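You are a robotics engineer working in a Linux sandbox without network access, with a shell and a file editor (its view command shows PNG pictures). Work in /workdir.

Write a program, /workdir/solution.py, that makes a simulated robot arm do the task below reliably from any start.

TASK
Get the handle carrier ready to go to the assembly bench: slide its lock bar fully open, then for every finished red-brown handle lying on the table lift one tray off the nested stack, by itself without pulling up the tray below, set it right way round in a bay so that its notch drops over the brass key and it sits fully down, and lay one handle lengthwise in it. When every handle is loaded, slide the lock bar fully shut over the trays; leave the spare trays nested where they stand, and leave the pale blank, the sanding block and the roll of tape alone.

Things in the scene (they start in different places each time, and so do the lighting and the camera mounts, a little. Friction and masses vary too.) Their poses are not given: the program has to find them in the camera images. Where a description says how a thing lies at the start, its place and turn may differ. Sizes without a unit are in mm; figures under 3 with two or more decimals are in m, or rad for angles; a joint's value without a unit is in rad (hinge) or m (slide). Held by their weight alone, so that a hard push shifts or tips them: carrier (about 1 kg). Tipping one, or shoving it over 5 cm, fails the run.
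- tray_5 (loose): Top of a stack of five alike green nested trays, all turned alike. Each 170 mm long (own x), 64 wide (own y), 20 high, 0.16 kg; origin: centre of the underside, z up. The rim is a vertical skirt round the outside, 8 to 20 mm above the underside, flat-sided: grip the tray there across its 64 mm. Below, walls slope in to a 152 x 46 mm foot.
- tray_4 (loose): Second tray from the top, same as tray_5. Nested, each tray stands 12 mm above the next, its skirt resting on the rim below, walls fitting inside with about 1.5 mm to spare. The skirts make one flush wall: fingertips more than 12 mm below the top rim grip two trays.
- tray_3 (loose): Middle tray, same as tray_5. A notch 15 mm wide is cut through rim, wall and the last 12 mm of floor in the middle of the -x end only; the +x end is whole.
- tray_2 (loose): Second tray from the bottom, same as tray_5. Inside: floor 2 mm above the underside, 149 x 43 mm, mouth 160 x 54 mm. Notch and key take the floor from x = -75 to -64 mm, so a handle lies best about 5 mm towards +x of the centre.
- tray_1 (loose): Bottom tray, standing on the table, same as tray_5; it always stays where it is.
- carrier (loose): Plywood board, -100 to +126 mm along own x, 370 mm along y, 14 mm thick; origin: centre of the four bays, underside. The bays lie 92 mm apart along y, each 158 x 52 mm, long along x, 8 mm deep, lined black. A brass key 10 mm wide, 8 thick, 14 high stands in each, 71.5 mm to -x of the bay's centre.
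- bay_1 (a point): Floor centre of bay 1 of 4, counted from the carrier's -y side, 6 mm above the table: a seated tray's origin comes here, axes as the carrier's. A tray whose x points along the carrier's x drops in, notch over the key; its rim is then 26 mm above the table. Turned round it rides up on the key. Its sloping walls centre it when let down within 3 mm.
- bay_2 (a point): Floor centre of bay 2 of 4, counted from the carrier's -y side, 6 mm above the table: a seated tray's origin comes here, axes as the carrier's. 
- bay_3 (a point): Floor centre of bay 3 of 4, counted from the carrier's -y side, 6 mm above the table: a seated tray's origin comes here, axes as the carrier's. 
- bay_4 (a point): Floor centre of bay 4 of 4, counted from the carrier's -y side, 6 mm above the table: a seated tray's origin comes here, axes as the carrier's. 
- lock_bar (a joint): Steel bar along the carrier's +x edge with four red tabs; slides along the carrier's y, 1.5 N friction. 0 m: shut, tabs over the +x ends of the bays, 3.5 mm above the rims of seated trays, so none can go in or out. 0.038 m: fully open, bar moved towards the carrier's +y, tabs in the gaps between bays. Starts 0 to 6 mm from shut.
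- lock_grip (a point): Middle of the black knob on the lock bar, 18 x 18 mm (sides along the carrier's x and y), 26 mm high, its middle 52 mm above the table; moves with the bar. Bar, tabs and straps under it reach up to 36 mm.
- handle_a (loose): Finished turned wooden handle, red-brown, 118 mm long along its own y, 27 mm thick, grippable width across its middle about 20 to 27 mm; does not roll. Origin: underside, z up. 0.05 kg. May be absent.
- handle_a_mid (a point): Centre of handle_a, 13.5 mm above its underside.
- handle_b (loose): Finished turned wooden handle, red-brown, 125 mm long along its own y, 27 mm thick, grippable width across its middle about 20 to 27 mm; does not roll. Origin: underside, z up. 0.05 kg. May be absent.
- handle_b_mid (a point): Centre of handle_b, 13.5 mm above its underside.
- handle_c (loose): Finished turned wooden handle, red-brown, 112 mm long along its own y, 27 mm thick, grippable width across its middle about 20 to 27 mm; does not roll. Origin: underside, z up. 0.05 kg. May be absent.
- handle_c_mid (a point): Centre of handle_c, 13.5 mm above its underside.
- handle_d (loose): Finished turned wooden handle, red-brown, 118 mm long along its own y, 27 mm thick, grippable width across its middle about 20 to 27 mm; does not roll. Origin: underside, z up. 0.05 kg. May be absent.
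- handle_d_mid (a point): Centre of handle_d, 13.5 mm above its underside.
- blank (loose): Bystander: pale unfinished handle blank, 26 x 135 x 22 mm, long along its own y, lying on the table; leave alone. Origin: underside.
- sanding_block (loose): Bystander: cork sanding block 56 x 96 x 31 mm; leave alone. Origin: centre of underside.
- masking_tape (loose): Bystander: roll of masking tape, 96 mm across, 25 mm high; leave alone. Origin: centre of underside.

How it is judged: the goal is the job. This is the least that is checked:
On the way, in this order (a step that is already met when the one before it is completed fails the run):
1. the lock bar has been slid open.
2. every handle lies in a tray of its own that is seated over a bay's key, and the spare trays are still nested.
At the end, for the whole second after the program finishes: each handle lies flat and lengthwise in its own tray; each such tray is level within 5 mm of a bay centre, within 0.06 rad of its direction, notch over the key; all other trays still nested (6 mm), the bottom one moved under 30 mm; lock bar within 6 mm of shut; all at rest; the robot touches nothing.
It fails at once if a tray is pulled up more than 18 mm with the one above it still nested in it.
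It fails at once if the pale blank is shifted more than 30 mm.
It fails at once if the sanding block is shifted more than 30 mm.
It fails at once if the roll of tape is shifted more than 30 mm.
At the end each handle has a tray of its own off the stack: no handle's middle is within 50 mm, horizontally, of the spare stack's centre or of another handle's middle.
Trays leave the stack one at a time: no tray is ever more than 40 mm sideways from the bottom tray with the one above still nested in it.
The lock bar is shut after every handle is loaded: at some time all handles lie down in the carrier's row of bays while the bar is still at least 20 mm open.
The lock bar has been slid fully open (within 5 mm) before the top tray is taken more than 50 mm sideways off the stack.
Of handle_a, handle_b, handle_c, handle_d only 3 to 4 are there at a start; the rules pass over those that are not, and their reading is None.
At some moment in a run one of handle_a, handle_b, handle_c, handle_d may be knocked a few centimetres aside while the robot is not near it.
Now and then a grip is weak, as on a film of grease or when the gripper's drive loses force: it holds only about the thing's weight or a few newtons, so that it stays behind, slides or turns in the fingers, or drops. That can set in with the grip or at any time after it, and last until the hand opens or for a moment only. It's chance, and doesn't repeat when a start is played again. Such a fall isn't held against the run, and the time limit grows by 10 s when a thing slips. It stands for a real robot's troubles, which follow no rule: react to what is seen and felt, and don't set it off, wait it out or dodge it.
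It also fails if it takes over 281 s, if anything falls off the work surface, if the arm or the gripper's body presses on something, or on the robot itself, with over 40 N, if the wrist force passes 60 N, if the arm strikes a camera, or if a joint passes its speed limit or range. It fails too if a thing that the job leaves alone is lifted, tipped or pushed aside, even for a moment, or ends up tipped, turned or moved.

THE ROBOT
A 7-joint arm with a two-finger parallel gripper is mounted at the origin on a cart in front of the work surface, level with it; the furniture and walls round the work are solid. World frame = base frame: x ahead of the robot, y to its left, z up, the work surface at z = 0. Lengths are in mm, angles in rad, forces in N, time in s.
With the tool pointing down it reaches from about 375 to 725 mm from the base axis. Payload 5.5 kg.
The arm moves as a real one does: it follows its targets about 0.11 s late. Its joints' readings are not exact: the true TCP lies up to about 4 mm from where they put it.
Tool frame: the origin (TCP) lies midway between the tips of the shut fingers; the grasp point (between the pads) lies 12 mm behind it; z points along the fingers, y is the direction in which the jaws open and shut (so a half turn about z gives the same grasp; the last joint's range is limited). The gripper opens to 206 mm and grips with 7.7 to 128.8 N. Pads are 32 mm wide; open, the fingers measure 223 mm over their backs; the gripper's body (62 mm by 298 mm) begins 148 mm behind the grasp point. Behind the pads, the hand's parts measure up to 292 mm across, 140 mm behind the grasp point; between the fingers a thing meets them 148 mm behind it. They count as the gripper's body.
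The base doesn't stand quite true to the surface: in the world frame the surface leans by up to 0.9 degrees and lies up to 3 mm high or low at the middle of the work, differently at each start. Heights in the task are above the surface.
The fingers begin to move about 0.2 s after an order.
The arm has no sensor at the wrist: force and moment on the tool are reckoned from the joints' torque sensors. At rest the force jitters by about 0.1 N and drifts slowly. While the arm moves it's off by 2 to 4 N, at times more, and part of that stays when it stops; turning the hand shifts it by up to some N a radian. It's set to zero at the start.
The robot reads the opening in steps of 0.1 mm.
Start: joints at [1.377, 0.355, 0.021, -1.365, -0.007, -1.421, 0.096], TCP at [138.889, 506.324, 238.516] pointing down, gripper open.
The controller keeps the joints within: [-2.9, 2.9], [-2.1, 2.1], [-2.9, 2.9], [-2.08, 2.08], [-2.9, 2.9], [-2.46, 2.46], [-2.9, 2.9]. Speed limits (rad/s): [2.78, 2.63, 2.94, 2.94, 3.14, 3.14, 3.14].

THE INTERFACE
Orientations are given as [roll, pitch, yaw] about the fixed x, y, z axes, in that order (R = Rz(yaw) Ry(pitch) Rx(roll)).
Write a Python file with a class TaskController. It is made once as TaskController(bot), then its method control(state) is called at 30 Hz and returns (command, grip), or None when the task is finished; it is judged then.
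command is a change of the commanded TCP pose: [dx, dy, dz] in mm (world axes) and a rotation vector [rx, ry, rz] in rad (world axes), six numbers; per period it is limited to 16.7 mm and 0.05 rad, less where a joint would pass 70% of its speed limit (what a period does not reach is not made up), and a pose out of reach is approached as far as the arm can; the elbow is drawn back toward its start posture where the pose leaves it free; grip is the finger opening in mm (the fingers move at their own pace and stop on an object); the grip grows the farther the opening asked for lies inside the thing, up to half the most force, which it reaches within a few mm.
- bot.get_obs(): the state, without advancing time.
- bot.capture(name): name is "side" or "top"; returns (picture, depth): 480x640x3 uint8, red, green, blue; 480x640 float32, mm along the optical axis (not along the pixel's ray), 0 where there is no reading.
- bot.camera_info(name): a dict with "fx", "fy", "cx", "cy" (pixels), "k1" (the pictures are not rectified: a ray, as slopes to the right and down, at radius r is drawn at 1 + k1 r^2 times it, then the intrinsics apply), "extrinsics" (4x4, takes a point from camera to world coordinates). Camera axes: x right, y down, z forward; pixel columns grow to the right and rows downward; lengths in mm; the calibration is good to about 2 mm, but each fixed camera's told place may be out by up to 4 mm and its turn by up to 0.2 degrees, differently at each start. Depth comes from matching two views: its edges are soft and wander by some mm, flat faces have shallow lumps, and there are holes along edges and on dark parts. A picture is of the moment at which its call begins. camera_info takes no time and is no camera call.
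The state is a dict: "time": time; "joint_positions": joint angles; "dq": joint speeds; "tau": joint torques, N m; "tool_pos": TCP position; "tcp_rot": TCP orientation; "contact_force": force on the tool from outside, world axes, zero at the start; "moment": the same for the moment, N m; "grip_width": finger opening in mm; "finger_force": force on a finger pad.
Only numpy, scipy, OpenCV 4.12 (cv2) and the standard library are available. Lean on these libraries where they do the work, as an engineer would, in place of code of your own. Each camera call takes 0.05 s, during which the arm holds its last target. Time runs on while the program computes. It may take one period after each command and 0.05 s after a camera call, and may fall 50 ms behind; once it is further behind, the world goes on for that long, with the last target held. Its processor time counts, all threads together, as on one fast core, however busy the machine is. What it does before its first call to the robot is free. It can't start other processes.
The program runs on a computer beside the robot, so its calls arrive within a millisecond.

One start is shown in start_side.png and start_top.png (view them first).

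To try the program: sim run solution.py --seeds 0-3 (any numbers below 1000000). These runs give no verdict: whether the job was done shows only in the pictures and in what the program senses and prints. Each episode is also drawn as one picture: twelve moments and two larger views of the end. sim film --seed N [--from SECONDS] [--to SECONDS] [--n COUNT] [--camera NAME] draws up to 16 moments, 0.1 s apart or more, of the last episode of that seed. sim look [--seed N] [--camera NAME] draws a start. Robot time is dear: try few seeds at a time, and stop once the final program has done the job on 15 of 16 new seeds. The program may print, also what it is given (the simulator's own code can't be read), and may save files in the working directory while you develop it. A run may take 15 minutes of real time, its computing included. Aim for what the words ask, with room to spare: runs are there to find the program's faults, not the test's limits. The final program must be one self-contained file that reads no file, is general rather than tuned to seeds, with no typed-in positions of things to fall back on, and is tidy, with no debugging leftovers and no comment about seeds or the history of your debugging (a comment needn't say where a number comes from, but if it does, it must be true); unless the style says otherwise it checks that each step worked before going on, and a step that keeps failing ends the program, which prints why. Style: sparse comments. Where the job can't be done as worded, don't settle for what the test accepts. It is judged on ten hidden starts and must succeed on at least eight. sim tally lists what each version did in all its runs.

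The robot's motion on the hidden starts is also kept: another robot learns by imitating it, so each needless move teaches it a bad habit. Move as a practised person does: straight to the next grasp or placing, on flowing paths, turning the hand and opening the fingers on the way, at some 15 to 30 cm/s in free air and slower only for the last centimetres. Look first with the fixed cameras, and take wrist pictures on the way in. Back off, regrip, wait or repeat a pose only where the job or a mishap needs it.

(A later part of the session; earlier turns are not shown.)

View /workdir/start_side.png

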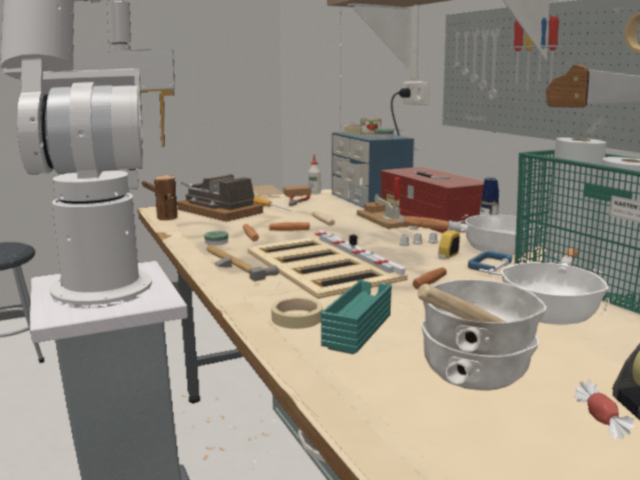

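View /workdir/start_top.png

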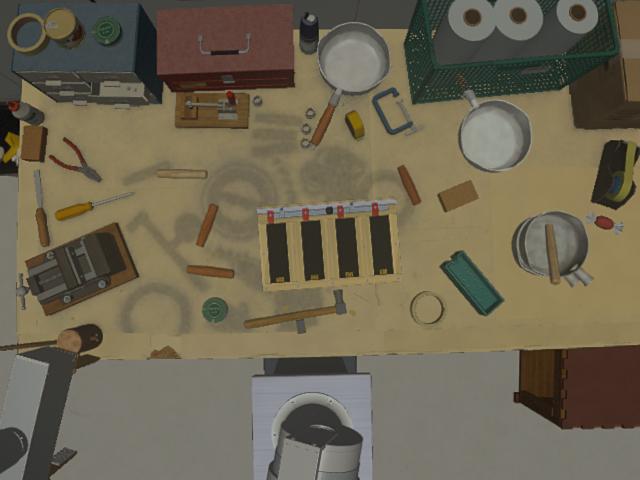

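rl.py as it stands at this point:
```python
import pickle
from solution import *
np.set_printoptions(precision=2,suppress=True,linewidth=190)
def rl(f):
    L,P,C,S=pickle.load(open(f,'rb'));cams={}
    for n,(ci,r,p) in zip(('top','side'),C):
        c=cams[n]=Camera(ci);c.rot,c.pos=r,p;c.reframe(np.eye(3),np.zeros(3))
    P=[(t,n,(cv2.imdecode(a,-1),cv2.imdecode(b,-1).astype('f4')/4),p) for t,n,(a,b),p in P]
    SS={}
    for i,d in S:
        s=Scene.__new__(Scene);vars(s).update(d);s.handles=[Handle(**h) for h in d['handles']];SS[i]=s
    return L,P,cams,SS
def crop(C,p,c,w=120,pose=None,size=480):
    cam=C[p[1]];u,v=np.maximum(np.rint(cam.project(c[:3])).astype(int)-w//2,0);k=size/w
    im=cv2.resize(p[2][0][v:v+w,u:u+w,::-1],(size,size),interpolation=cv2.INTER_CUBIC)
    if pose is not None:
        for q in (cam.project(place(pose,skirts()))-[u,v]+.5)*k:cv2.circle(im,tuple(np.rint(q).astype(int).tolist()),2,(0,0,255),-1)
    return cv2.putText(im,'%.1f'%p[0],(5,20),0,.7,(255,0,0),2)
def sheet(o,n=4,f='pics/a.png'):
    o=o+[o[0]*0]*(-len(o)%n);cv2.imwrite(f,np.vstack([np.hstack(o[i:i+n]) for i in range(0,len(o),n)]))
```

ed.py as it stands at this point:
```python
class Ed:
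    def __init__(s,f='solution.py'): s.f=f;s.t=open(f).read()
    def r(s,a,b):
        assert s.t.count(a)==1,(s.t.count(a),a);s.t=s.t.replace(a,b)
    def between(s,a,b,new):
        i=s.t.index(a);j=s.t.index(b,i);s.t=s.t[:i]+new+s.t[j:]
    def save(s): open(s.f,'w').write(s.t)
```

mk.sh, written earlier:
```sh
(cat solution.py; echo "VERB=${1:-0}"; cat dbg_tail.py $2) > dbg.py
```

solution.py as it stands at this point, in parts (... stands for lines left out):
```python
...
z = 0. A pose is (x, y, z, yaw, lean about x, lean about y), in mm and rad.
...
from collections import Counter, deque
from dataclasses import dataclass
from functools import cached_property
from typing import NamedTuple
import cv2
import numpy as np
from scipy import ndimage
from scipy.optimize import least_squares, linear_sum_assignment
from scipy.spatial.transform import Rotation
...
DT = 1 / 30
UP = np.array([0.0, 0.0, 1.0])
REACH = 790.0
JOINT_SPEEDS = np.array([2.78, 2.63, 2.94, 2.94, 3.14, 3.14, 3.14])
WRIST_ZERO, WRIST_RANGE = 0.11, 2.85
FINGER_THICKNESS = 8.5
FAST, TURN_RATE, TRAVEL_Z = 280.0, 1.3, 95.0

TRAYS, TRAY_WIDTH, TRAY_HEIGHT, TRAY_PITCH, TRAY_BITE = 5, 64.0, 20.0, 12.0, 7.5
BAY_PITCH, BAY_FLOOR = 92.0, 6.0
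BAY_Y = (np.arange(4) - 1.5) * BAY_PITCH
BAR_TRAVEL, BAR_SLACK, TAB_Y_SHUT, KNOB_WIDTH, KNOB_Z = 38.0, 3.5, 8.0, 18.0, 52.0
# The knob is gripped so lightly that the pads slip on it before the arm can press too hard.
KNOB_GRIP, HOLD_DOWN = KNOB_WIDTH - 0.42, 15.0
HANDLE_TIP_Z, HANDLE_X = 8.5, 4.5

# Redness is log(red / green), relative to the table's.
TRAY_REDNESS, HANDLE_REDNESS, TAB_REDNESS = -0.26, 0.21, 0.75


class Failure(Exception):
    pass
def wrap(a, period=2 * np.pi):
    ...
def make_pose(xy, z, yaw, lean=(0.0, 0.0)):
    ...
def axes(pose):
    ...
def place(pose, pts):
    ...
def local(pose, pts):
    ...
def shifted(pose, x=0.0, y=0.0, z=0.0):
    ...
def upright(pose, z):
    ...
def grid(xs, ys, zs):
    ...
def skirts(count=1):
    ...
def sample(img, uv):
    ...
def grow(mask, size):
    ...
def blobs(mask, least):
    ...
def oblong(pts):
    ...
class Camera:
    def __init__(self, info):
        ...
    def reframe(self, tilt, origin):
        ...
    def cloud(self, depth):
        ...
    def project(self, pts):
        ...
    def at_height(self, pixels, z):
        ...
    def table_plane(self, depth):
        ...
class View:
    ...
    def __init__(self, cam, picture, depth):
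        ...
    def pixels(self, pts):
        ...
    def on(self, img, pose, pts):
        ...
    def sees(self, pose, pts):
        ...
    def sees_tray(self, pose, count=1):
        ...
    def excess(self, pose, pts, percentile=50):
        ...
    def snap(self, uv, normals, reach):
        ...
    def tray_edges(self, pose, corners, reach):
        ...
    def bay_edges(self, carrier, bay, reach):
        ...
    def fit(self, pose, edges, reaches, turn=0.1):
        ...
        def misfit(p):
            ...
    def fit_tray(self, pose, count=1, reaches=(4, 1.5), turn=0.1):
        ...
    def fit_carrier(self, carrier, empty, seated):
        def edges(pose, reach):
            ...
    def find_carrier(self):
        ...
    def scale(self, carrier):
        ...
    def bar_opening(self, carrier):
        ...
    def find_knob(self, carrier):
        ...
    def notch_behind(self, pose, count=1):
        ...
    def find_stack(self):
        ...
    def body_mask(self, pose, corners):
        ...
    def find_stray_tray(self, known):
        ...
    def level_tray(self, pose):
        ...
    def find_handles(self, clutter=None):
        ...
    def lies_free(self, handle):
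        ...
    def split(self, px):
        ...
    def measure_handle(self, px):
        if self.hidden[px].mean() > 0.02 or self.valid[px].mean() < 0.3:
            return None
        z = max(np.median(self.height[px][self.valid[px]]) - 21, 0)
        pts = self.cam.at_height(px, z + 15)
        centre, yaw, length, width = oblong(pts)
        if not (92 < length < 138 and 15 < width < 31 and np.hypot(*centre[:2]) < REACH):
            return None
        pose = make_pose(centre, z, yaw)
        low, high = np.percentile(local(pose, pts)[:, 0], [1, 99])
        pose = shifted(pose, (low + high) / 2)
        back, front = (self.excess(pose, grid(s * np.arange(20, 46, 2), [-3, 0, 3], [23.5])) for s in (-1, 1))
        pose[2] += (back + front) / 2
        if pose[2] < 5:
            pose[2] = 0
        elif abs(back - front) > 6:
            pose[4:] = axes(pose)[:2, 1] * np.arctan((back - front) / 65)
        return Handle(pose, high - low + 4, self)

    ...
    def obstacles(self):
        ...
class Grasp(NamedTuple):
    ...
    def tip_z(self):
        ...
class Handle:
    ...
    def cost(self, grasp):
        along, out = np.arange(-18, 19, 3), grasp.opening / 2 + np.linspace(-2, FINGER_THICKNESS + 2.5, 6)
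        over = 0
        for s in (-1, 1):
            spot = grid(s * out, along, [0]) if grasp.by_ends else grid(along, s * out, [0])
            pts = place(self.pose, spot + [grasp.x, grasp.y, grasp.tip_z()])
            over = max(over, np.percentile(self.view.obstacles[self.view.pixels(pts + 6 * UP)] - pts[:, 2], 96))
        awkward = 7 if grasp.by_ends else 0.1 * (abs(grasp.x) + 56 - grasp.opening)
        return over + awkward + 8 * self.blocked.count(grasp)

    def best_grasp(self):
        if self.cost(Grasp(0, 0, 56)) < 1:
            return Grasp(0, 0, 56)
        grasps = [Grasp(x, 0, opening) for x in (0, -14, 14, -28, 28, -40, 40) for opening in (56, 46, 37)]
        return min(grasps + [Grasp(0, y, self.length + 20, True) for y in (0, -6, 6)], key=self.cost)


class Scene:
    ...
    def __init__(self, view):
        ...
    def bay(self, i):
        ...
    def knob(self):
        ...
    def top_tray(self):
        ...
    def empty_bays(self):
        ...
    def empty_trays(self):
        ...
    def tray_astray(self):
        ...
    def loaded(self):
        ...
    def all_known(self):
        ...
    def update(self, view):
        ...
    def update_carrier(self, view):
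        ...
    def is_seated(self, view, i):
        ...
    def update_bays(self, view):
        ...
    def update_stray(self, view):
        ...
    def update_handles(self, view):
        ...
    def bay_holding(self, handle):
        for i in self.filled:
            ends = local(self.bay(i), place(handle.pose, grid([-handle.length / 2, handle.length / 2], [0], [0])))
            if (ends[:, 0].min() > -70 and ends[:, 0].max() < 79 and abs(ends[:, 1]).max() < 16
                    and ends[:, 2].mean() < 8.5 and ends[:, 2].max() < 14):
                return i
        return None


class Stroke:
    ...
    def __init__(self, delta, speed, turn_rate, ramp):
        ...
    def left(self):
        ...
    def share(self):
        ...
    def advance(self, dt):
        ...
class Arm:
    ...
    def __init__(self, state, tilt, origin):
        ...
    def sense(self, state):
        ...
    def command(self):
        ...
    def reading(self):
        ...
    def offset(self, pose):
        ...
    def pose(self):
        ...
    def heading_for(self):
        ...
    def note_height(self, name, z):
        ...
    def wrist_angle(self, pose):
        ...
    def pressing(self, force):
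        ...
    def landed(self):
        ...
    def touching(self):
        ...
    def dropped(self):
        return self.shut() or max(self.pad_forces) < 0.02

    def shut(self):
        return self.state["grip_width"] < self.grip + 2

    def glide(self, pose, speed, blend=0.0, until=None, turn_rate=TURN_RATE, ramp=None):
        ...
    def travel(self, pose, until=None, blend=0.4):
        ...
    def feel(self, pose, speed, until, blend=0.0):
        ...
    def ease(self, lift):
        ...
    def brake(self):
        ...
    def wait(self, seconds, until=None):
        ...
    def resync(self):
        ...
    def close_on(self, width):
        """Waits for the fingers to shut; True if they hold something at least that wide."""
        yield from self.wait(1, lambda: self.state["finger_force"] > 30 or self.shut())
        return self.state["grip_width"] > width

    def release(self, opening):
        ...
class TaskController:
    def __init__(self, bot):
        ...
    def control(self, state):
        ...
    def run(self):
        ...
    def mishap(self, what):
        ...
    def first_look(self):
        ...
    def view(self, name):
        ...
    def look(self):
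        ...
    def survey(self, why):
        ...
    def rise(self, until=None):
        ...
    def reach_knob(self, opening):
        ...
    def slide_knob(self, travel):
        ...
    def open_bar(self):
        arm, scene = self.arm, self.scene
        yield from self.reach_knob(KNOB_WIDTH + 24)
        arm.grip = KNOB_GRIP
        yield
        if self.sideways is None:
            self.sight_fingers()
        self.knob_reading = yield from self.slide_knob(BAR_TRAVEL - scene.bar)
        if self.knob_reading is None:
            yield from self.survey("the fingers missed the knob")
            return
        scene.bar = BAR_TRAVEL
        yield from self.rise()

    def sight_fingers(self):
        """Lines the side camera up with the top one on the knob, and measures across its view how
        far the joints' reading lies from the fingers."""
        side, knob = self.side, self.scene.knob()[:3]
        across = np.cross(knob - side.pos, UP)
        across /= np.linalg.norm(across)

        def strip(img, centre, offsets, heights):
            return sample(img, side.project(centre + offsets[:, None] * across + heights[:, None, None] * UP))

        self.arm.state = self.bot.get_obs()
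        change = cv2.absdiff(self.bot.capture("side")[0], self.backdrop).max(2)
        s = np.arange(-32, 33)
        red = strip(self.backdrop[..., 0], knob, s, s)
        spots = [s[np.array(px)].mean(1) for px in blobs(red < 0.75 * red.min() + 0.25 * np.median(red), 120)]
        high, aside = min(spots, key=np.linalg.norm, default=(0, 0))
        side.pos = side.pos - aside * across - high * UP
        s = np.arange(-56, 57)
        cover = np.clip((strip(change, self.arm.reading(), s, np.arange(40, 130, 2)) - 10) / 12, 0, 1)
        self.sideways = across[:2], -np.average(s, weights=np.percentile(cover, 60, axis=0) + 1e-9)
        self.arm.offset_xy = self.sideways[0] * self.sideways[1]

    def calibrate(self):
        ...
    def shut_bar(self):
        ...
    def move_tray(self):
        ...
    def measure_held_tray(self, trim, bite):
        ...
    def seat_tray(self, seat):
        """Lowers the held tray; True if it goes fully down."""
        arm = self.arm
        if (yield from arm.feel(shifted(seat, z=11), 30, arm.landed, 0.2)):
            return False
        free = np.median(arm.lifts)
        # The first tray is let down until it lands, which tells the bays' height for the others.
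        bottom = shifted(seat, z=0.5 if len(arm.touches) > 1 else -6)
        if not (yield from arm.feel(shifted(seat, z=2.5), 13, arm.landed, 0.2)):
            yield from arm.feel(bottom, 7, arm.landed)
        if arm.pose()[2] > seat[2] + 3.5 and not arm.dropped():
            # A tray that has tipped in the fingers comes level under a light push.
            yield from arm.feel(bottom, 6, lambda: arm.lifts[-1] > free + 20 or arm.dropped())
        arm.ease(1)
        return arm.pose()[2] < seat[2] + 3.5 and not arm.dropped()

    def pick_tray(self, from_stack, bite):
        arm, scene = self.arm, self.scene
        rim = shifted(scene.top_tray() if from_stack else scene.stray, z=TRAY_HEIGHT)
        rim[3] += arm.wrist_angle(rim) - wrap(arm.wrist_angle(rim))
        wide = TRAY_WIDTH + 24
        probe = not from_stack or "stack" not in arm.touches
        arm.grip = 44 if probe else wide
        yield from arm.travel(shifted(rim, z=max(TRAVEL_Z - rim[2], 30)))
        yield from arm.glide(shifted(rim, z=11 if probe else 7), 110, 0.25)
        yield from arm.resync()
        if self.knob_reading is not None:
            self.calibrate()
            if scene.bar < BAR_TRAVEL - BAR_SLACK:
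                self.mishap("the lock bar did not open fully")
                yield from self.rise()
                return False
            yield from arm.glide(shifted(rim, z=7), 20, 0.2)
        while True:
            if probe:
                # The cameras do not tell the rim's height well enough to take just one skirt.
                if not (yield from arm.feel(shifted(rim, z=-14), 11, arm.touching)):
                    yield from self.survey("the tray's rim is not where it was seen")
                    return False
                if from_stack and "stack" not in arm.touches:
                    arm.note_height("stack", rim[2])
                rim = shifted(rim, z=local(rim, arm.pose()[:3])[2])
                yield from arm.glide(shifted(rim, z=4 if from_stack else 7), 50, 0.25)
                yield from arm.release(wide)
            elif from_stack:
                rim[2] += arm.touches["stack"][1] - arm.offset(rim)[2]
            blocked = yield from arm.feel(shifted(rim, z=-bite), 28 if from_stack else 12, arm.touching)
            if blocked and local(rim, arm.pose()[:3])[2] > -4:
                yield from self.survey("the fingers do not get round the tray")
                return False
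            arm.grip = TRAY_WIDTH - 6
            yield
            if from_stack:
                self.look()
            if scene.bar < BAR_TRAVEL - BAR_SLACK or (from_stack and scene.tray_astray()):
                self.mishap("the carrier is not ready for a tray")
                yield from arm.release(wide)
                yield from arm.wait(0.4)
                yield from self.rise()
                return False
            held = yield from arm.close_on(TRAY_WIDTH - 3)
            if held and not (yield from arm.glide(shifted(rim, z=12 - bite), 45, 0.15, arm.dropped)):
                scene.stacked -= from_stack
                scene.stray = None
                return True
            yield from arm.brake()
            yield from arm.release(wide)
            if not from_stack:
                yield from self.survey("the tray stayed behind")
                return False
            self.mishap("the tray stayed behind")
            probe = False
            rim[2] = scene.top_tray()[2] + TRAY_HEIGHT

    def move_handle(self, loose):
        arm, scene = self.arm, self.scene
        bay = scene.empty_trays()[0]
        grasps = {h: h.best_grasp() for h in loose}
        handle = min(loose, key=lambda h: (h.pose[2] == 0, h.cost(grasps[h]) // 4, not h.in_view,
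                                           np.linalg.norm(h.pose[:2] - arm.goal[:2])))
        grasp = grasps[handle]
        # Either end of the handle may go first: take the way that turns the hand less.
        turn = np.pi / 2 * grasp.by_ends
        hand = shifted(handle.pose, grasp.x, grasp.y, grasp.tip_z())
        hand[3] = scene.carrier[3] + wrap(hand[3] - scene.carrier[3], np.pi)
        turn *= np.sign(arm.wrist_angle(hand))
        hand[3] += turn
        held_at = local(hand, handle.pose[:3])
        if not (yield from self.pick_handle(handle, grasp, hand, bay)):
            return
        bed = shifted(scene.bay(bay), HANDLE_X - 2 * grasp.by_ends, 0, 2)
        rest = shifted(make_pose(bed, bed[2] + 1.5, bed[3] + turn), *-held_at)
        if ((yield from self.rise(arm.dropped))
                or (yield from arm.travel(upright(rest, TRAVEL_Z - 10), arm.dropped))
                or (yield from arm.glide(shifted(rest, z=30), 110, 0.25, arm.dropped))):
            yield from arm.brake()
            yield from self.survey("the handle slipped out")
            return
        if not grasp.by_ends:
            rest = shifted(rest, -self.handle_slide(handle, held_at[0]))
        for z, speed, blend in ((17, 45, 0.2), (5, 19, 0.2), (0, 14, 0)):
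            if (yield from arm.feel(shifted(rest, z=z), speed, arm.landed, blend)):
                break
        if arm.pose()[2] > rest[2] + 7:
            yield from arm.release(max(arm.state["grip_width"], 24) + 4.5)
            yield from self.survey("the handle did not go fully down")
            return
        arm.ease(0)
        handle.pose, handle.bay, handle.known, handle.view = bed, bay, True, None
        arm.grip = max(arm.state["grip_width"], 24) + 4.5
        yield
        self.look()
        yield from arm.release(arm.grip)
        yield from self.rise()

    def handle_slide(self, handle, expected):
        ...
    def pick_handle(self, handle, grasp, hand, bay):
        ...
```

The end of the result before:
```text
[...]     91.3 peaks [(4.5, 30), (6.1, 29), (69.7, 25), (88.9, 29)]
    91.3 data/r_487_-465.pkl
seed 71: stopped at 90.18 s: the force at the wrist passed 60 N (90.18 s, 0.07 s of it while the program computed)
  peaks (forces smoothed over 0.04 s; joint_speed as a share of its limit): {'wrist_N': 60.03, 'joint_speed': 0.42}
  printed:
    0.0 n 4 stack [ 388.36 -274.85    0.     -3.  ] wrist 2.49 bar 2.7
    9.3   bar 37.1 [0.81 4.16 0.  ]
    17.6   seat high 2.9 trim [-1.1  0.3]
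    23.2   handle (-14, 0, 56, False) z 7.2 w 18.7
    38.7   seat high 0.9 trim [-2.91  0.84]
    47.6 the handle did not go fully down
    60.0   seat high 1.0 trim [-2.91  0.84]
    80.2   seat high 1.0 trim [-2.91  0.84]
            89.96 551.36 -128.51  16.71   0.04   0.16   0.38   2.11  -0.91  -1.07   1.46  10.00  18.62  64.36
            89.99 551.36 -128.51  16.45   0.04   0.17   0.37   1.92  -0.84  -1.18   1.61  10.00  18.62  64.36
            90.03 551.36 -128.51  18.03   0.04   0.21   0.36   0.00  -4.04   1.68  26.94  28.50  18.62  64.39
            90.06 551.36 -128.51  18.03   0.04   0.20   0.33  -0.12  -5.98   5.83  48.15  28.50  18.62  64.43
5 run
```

```bash
cd /workdir; python3 - <<'E'
from rl import *
o=[]
L,P,C,S=rl('data/r_354_-423.pkl')
for i in S:
  if 55<P[i][0]<87:
    v=View(C['top'],*P[i][2]);H=[h for h in v.find_handles(S[i].clutter) if S[i].bay_holding(h) is None]
    if H:
      h=H[0];o.append(crop(C,P[i],h.pose,80));print(P[i][0],h.pose,[(g[:3],round(h.cost(g),1)) for g in(Grasp(0,0,56),Grasp(0,0,37),Grasp(40,0,56),Grasp(40,0,37),Grasp(0,0,138,True))]);last=i,v,h
i,v,h=last;im=cv2.applyColorMap(np.clip(v.obstacles*8,0,255).astype('u1'),cv2.COLORMAP_TURBO)[...,::-1];o=o[-2:]+[crop(C,(0,'top',(im,)),h.pose,80)]
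L,P,C,S=rl('data/r_360_-284.pkl')
for i in S:
    v=View(C['top'],*P[i][2]);print(P[i][0],[h.pose[:3] for h in v.find_handles(S[i].clutter)])
o.append(crop(C,P[i],S[i].carrier,140))
sheet(o)
E
```

View /workdir/pics/a.png

```text
Traceback (most recent call last):
  File "<stdin>", line 3, in <module>
  File "/workdir/rl.py", line 5, in rl
    L,P,C,S=pickle.load(open(f,'rb'));cams={}
            ~~~~~~~~~~~^^^^^^^^^^^^^^
ModuleNotFoundError: No module named 'program'
```

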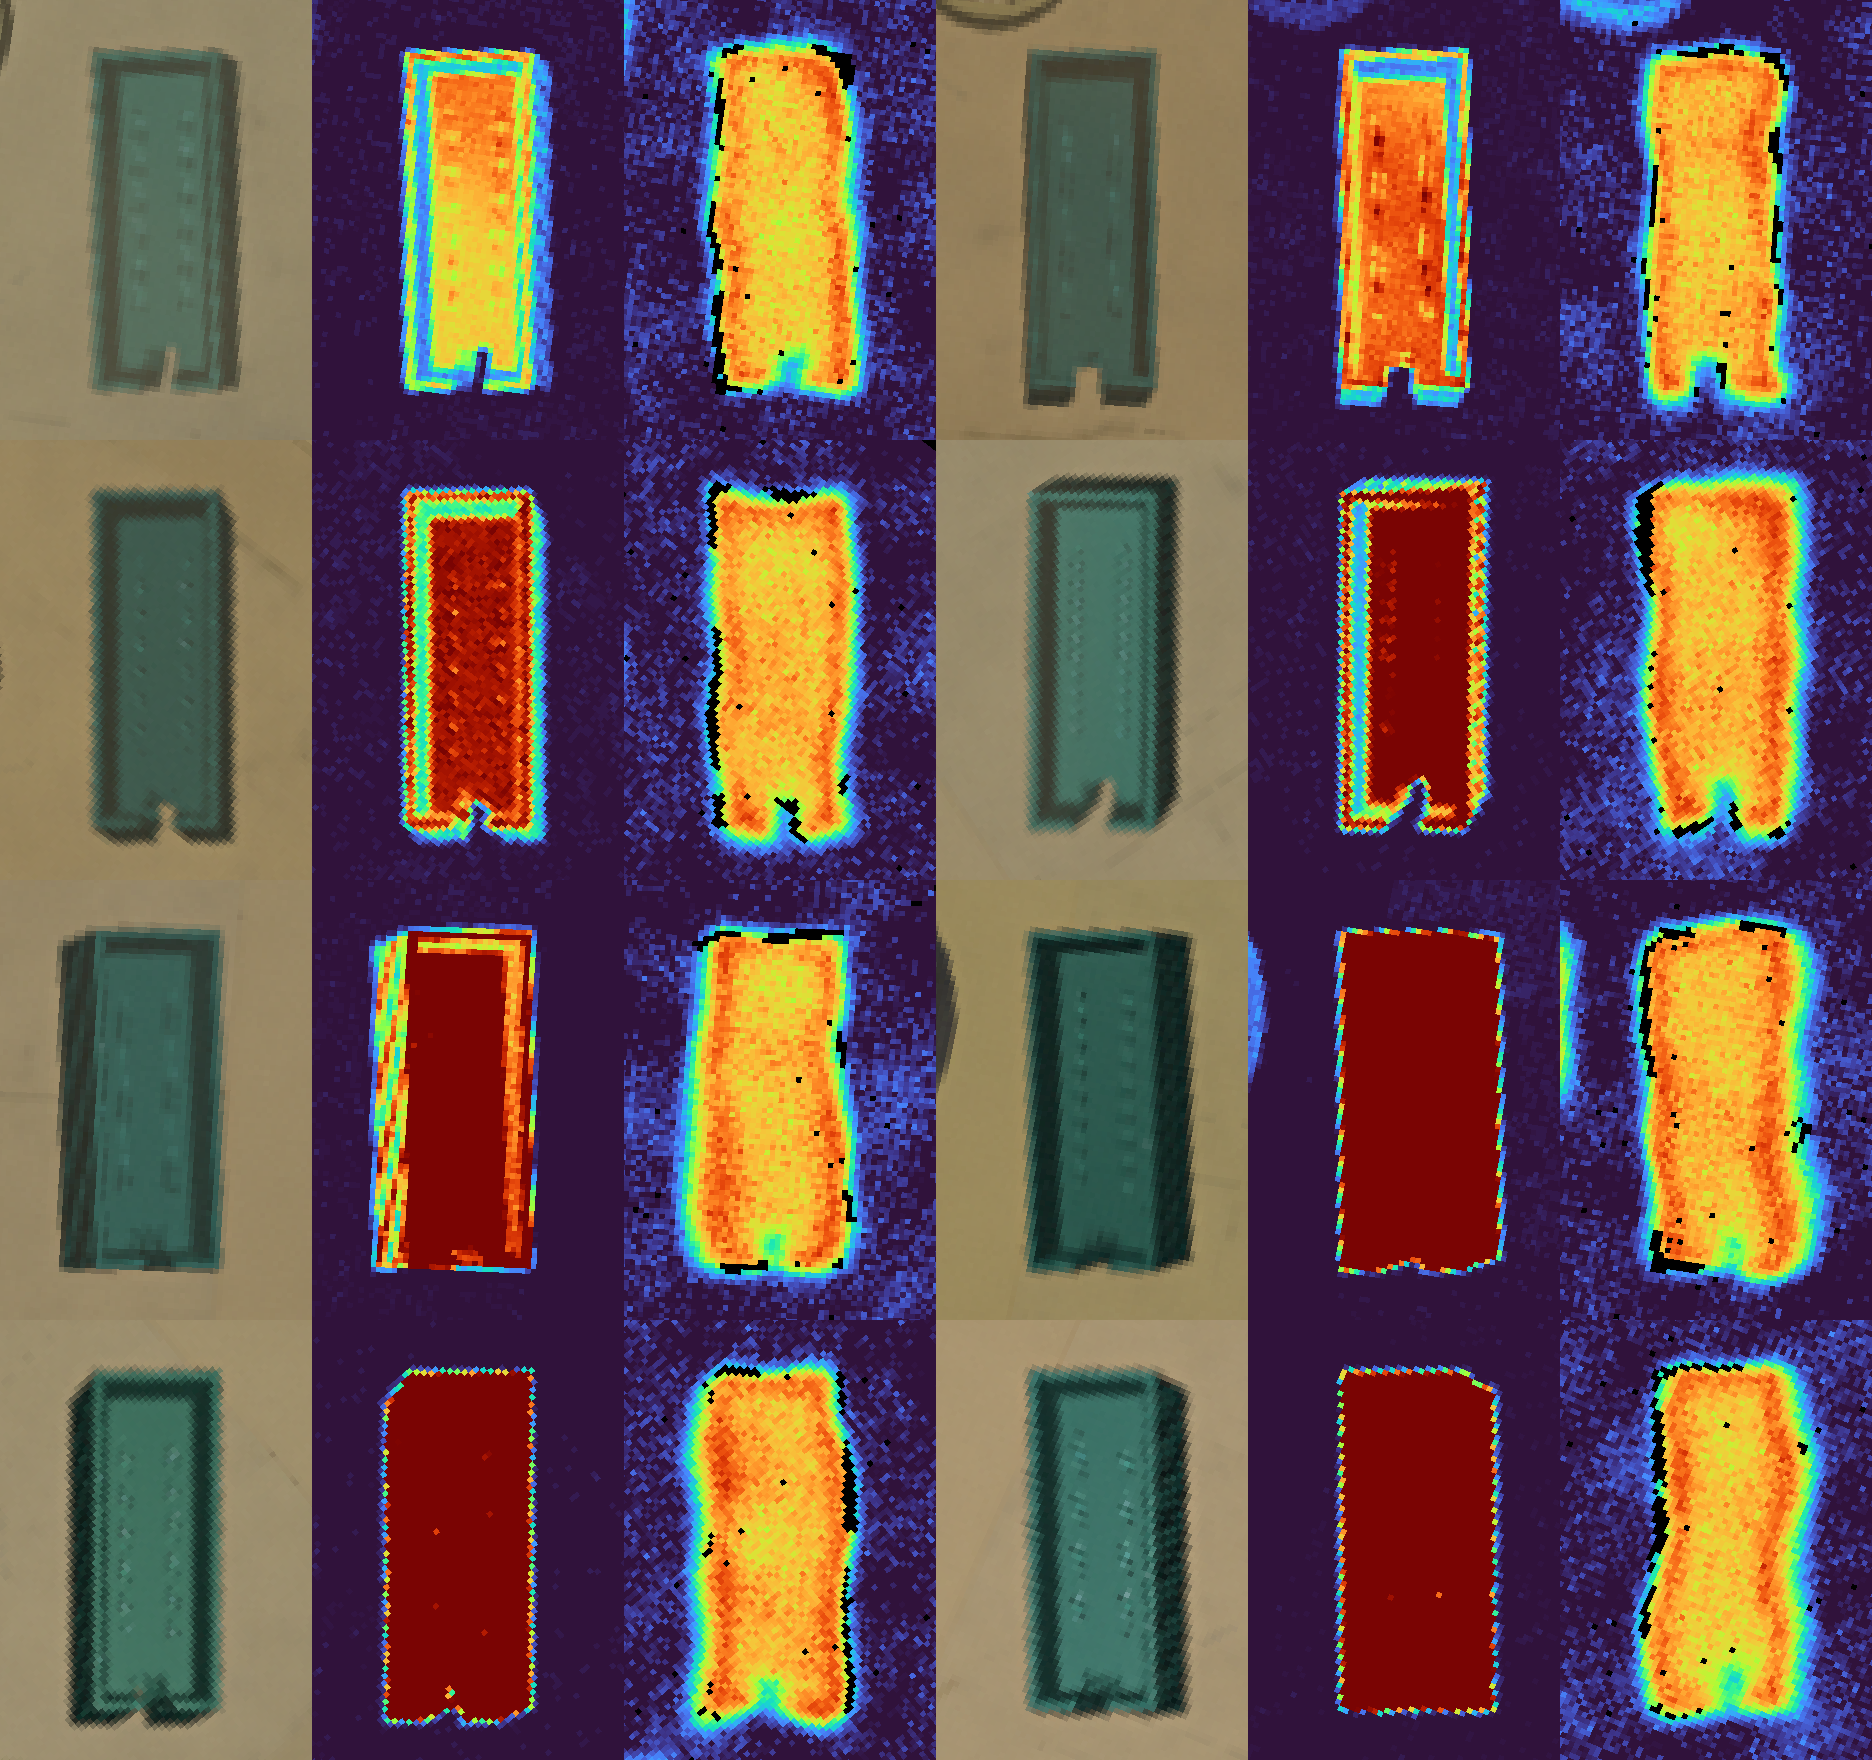

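```bash
cd /workdir; sed -i '2i import sys,solution;sys.modules["program"]=solution' rl.py; python3 - <<'E'
from rl import *
o=[]
L,P,C,S=rl('data/r_354_-423.pkl')
for i in S:
  if 55<P[i][0]<87:
    v=View(C['top'],*P[i][2]);H=[h for h in v.find_handles(S[i].clutter) if S[i].bay_holding(h) is None]
    if H:
      h=H[0];o.append(crop(C,P[i],h.pose,80));print(P[i][0],h.pose,[(g[:3],round(h.cost(g),1)) for g in(Grasp(0,0,56),Grasp(0,0,37),Grasp(40,0,56),Grasp(40,0,37),Grasp(0,0,138,True))]);last=i,v,h
i,v,h=last;im=cv2.applyColorMap(np.clip(v.obstacles*8,0,255).astype('u1'),cv2.COLORMAP_TURBO)[...,::-1];o=o[-2:]+[crop(C,(0,'top',(im,)),h.pose,80)]
L,P,C,S=rl('data/r_360_-284.pkl')
for i in S:
    v=View(C['top'],*P[i][2]);print(P[i][0],[h.pose[:3] for h in v.find_handles(S[i].clutter)])
o.append(crop(C,P[i],S[i].carrier,140))
sheet(o)
E
```

View /workdir/pics/a.png

```text
62.8417 [448.93 456.71   0.    -2.72   0.     0.  ] [((0, 0, 56), np.float64(19.0)), ((0, 0, 37), np.float64(20.7)), ((40, 0, 56), np.float64(5.7)), ((40, 0, 37), np.float64(7.6)), ((0, 0, 138), np.float64(20.9))]
69.7417 [448.94 456.68   0.    -2.72   0.     0.  ] [((0, 0, 56), np.float64(20.8)), ((0, 0, 37), np.float64(20.6)), ((40, 0, 56), 4.0), ((40, 0, 37), 5.9), ((0, 0, 138), np.float64(19.0))]
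75.7583 [448.94 456.68   0.    -2.72   0.     0.  ] [((0, 0, 56), np.float64(17.8)), ((0, 0, 37), np.float64(19.3)), ((40, 0, 56), 4.0), ((40, 0, 37), 5.9), ((0, 0, 138), np.float64(22.8))]
80.775 [448.93 456.71   0.    -2.72   0.     0.  ] [((0, 0, 56), np.float64(20.8)), ((0, 0, 37), np.float64(20.0)), ((40, 0, 56), 4.0), ((40, 0, 37), 5.9), ((0, 0, 138), np.float64(21.2))]
85.9583 [448.92 456.66   0.    -2.72   0.     0.  ] [((0, 0, 56), np.float64(20.7)), ((0, 0, 37), np.float64(22.4)), ((40, 0, 56), 4.0), ((40, 0, 37), 5.9), ((0, 0, 138), np.float64(19.9))]
8.425 [array([538.36, 396.51,   0.  ]), array([410.82, 389.94,   0.  ])]
11.3417 [array([538.28, 396.25,   0.  ]), array([410.81, 389.97,   0.  ])]
16.875 [array([ 564.37, -429.83,    0.  ])]
22.5917 [array([538.41, 396.6 ,   0.  ]), array([410.76, 389.7 ,   0.  ])]
28.2583 []
32.5083 [array([538.32, 396.29,   0.  ]), array([513.97, 225.86,   8.42]), array([410.51, 389.77,   0.  ])]
37.8417 []
42.0917 [array([514.  , 225.97,   7.27]), array([410.51, 389.79,   0.  ])]
46.325 []
50.375 [array([518.75, 133.84,  10.02]), array([514.  , 226.04,   7.11]), array([410.76, 389.93,   0.  ])]
55.5083 [array([410.77, 389.75,   0.  ])]
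60.125 [array([517.83, 133.58,  11.26]), array([514.01, 226.02,   6.2 ])]
64.725 []
67.3083 [array([519.71,  42.16,   8.89]), array([517.36, 133.4 ,  11.6 ])]
71.1583 [array([518.65, 133.24,   9.6 ]), array([519.79,  41.49,  11.53])]
```

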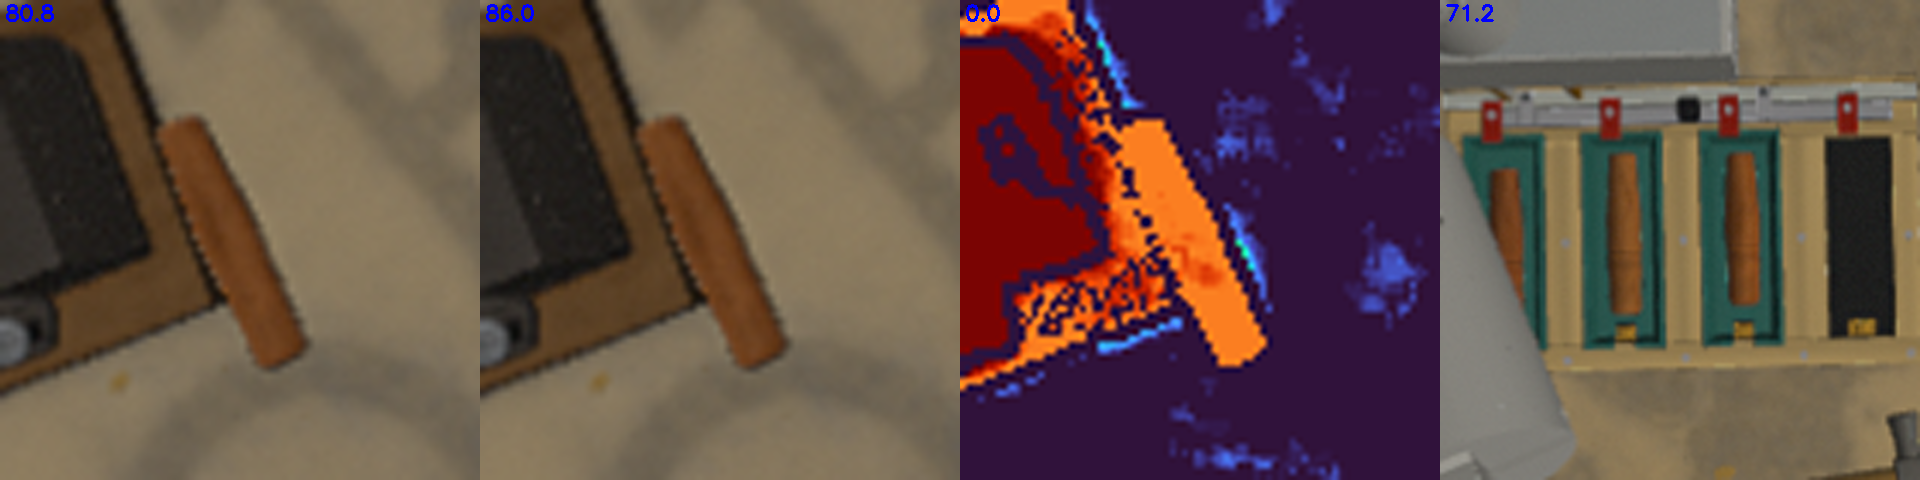

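```bash
cd /workdir; python3 - <<'E'
from ed import Ed
e=Ed()
e.r('''        return self.shut() or max(self.pad_forces) < 0.02

    def shut(self):
        return self.state["grip_width"] < self.grip + 2
''','''        return max(self.pad_forces) < 0.02
''')
e.r("or self.shut())",'or self.state["grip_width"] < self.grip + 2)')
e.r('''# The knob is gripped so lightly that the pads slip on it before the arm can press too hard.
KNOB_GRIP, HOLD_DOWN = KNOB_WIDTH - 0.42, 15.0
HANDLE_TIP_Z, HANDLE_X = 8.5, 4.5
''','''HOLD_DOWN = 15.0
HANDLE_TIP_Z, HANDLE_X = 8.5, 4.0

# With the opening only this far inside a thing, the pads slip before the stiff arm can press too hard.
LIGHT_SQUEEZE = 0.42
''')
e.t=e.t.replace("KNOB_GRIP","KNOB_WIDTH - LIGHT_SQUEEZE")
e.r('''        if (yield from arm.feel(shifted(seat, z=11), 30''','''        arm.grip = TRAY_WIDTH - LIGHT_SQUEEZE
        if (yield from arm.feel(shifted(seat, z=11), 30''')
e.r('''        bottom = shifted(seat, z=0.5 if len(arm.touches) > 1 else -6)
''','''        first = len(arm.touches) < 2
        bottom, highest = shifted(seat, z=-6 if first else 0.5), seat[2] + (4.8 if first else 3.5)
''')
e.t=e.t.replace("seat[2] + 3.5 and","highest and")
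e.r("z=2.5), 13,","z=2.5), 15,");e.r("arm.feel(bottom, 7,","arm.feel(bottom, 8,")
e.r("free + 20","free + 11")
e.r("        arm.ease(1)\n","        arm.ease(1.5)\n")
e.r('''        for z, speed, blend in ((17, 45, 0.2), (5, 19, 0.2), (0, 14, 0)):''','''        # The opening read under a firm grip lies about a light squeeze inside the handle.
        arm.grip = arm.state["grip_width"] - 0.05
        for z, speed, blend in ((17, 45, 0.2), (6, 24, 0.2), (0, 14, 0)):''')
e.r("arm.ease(0)","arm.ease(1.5)")
e.r("bed[2] + 1.5","bed[2] + 1")
e.r("if pose[2] < 5:","if pose[2] < 7:")
e.r("np.arange(-18, 19, 3), grasp","np.arange(-21, 22, 3), grasp")
e.r("8 * self.blocked.count(grasp)","15 * sum(g[:2] == grasp[:2] and g.by_ends == grasp.by_ends for g in self.blocked)")
e.r("-40, 40) for","-40, 40, -50, 50) for");e.r("(0, -6, 6)]","(0, -6, 6, -11, 11)]")
e.r('''            if (ends[:, 0].min() > -70 and ends[:, 0].max() < 79 and abs(ends[:, 1]).max() < 16
                    and ends[:, 2].mean() < 8.5 and ends[:, 2].max() < 14):''','''            x, y, z = ends[ends[:, 0].argsort()].T
            on_key = x[0] < -71 and abs(y[0]) < 13 and z.mean() > 5
            if abs(x).max() < 80 and abs(y).max() < 17 and z.mean() < 9 and z.max() < 14 and not on_key:''')
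e.r("reach_knob(KNOB_WIDTH + 24)","reach_knob(KNOB_WIDTH + 36)")
e.r("np.arange(-56, 57)","np.arange(-60, 61)")
e.r("shifted(rim, z=7), 20","shifted(rim, z=8), 20")
e.r('''        bed = shifted(scene.bay(bay), HANDLE_X - 2 * grasp.by_ends, 0, 2)
        rest = shifted(make_pose(bed, bed[2] + 1, bed[3] + turn), *-held_at)
''','''        bed = shifted(scene.bay(bay), HANDLE_X - 1.5 * grasp.by_ends, 0, 2)
        rest = shifted(make_pose(bed, bed[2] + 1, bed[3] + turn), *-held_at * [not grasp.by_ends, 0, 1])
''')
e.r("arm.grip = arm.state[\"grip_width\"] - 0.05","arm.grip = arm.state[\"grip_width\"] - (0.05 if arm.state[\"finger_force\"] > 50 else LIGHT_SQUEEZE)")
e.save()
E
sh mk.sh 0; sim run dbg.py --seeds 71 | grep -v drawn;  sh mk.sh 0 inj.py; sim run dbg.py --seeds 10,11,14,15 | grep -v drawn
```

```text
seed 71: ran (96.58 s, 0.55 s of it while the program computed)
  peaks (forces smoothed over 0.04 s; joint_speed as a share of its limit): {'wrist_N': 27.49, 'joint_speed': 0.42}
  printed:
    0.0 n 4 stack [ 388.36 -274.85    0.     -3.  ] wrist 2.49 bar 2.7
    9.4   bar 37.5 [2.22 4.08 0.  ]
    18.2   seat high -1.0 trim [-1.16 -0.12]
    23.8   handle (-14, 0, 56, False) z 7.2 w 18.7
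    39.1   seat high 1.0 trim [-2.02  0.64]
    58.8   seat high 1.0 trim [-2.02  0.64]
    78.7   seat high 1.0 trim [-2.02  0.64]
    94.8 done: 4 handles loaded, lock bar shut
    94.8 off [ 0.32 -2.15] {'stack': [-276.6, -3.0], 3: [146.3, -4.0]} bar -0.7 car moved [2.21 5.72 0.  ] stack moved [0.   0.05 0.  ]
    94.8  h [ 1.9 -0.6  4.1] [ 6.1 -0.3  1.3] [ 4.5 -0.2  2.6] [ 4.8 -0.6  3.9]
    94.8 peaks [(4.4, 25), (12.7, 32), (91.7, 27), (93.1, 26)]
    94.8 data/r_388_-274.pkl
1 run
seed 10: ran (123.81 s, 0.62 s of it while the program computed)
  peaks (forces smoothed over 0.04 s; joint_speed as a share of its limit): {'wrist_N': 30.5, 'joint_speed': 0.42}
  printed:
    0.0 n 3 stack [ 434.6 -344.6    0.    -0.9] wrist 0.34 bar 2.4
    9.1   bar 37.3 [3.09 4.2  0.  ]
    12.3 INJECT tray at 14.0
    15.0 the tray slipped out
    16.8   stray [549.64  60.52  14.27  -0.35  -0.02  -0.06]
    27.1   seat high 2.0 trim [0. 0.]
    32.3 INJECT handle at 33.7
    34.2 the handle slipped out
    38.1   raised [618.18 -85.8   25.92  -2.56   0.06  -0.09]
    43.7 INJECT handle at 44.4
    45.0 the handle slipped out
    48.8   raised [616.43 -76.05  25.73  -2.64   0.05  -0.1 ]
    63.1 INJECT tray at 64.2
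    65.1 the tray slipped out
    67.2   stray [ 495.9  -143.4     8.49   -0.52    0.32   -0.1 ]
    74.1 the tray stayed behind
    77.3   stray [ 496.07 -143.07    6.54   -0.51    0.29   -0.06]
    87.9   seat high 3.2 trim [0. 0.]
    106.7   seat high -2.6 trim [-0.95  0.35]
    121.9 done: 3 handles loaded, lock bar shut
    121.9 off [-2.71 -2.25] {'stack': [-346.2, -1.1], 1: [14.5, -3.7]} bar -1.0 car moved [1.95 4.65 0.01] stack moved [0.07 0.33 0.  ]
    121.9  h [8.4 1.  1.4] [3.8 0.2 1. ] [6.6 0.2 4.8]
    121.9 peaks [(5.1, 30), (6.3, 26), (106.7, 22), (118.8, 30)]
    121.9 data/r_434_-344.pkl
seed 11: ran (102.14 s, 0.56 s of it while the program computed)
  peaks (forces smoothed over 0.04 s; joint_speed as a share of its limit): {'wrist_N': 31.03, 'joint_speed': 0.6}
  printed:
    0.0 n 4 stack [ 338.28 -321.54    0.      2.08] wrist -2.73 bar 1.7
    9.0   bar 37.5 [1.66 1.76 0.  ]
    17.0   seat high 0.4 trim [-2.99  0.77]
    30.1 INJECT tray at 31.7
    32.6 the tray slipped out
    34.6   stray [ 456.49 -109.63   14.75    0.45    0.      0.  ]
    45.0   seat high 1.1 trim [-2.99  0.77]
    58.6 INJECT tray at 60.9
    61.8 the tray slipped out
    69.3 INJECT handle at 71.0
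    71.6 the handle slipped out
    83.2   seat high 0.3 trim [-2.99  0.77]
    100.3 done: 4 handles loaded, lock bar shut
    100.3 off [2.37 0.28] {'stack': [-320.9, -3.3], 3: [80.7, -2.9]} bar -0.4 car moved [-0.1   1.51 -0.  ] stack moved [-0.08  0.41  0.  ]
    100.3  h [6.6 1.  3.1] [ 6.4 -0.8  3. ] [ 3.4 11.4  5.9] [ 7.3 -0.1 -6. ]
    100.3 peaks [(4.6, 30), (38.4, 28), (97.5, 32), (98.7, 32)]
    100.3 data/r_338_-321.pkl
seed 14: stopped at 92.93 s: the force at the wrist passed 60 N (92.93 s, 0.11 s of it while the program computed)
  peaks (forces smoothed over 0.04 s; joint_speed as a share of its limit): {'wrist_N': 60.96, 'joint_speed': 0.51}
  printed:
    0.0 n 4 stack [ 457.46 -302.13    0.      1.27] wrist -1.75 bar 4.6
    8.7   bar 37.1 [1.01 7.09 0.01]
    12.4 INJECT tray at 14.5
    15.5 the tray slipped out
    17.7   stray [565.86 142.87   8.56   0.13   0.01  -0.07]
    27.0   seat high -0.0 trim [0. 0.]
    32.8 INJECT handle at 34.4
    34.9 the handle slipped out
    41.1 INJECT handle at 43.0
    43.6 the handle slipped out
    54.7   seat high -0.2 trim [-3.41  0.2 ]
    59.5   handle (14, 0, 56, False) z 7.5 w 18.7
    67.9 INJECT tray at 70.5
    70.7   seat high 21.8 trim [-2.47  0.51]
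    70.8 the tray did not go fully down
    89.4   seat high 0.9 trim [-2.47  0.51]
            92.81 580.90 -205.88   5.76   0.23   0.12  -0.02   4.50  -0.92   0.39   1.00  37.00  37.02   0.00
            92.84 580.90 -205.88   4.76   0.23   0.01   0.01   4.40  -0.80   0.31   1.01  37.00  37.02   0.00
            92.88 580.90 -205.88   3.83   0.23  -0.10   0.04   4.23  -0.60   0.72   1.11  37.00  37.02   0.00
            92.91 580.90 -205.88   9.44   0.23  -0.09  -0.02  -2.01  -8.20   8.50  82.45  10.00  37.02  40.99
seed 15: ran (92.68 s, 0.52 s of it while the program computed)
  peaks (forces smoothed over 0.04 s; joint_speed as a share of its limit): {'wrist_N': 30.51, 'joint_speed': 0.28}
  printed:
    0.0 n 3 stack [ 337.97 -340.73    0.     -2.54] wrist 1.86 bar 5.3
    9.1   bar 37.7 [2.51 4.43 0.  ]
    12.4 INJECT tray at 13.2
    14.1 the tray slipped out
    16.5   stray [ 371.26 -192.58    2.2    -2.07    0.      0.  ]
    24.0 the tray slipped out
    26.9   stray [ 368.67 -190.42    1.7    -2.07    0.      0.  ]
    38.1   seat high 3.4 trim [0. 0.]
    43.0   handle (14, 0, 56, False) z 8.3 w 18.7
    56.7   seat high 0.4 trim [1.76 0.89]
    75.4   seat high 0.9 trim [1.76 0.89]
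    90.9 done: 3 handles loaded, lock bar shut
    90.9 off [-3.58 -2.63] {'stack': [-343.0, -1.5], 2: [3.1, -1.2]} bar 0.5 car moved [3.81 4.53 0.01] stack moved [ 0.9  -0.57  0.  ]
    90.9  h [ 5.9 -1.2  2.7] [ 3.  -0.5  2.7] [4.7 0.2 3.9]
    90.9 peaks [(4.6, 28), (12.2, 36), (38.2, 22), (89.0, 30)]
    90.9 data/r_337_-340.pkl
4 run
```

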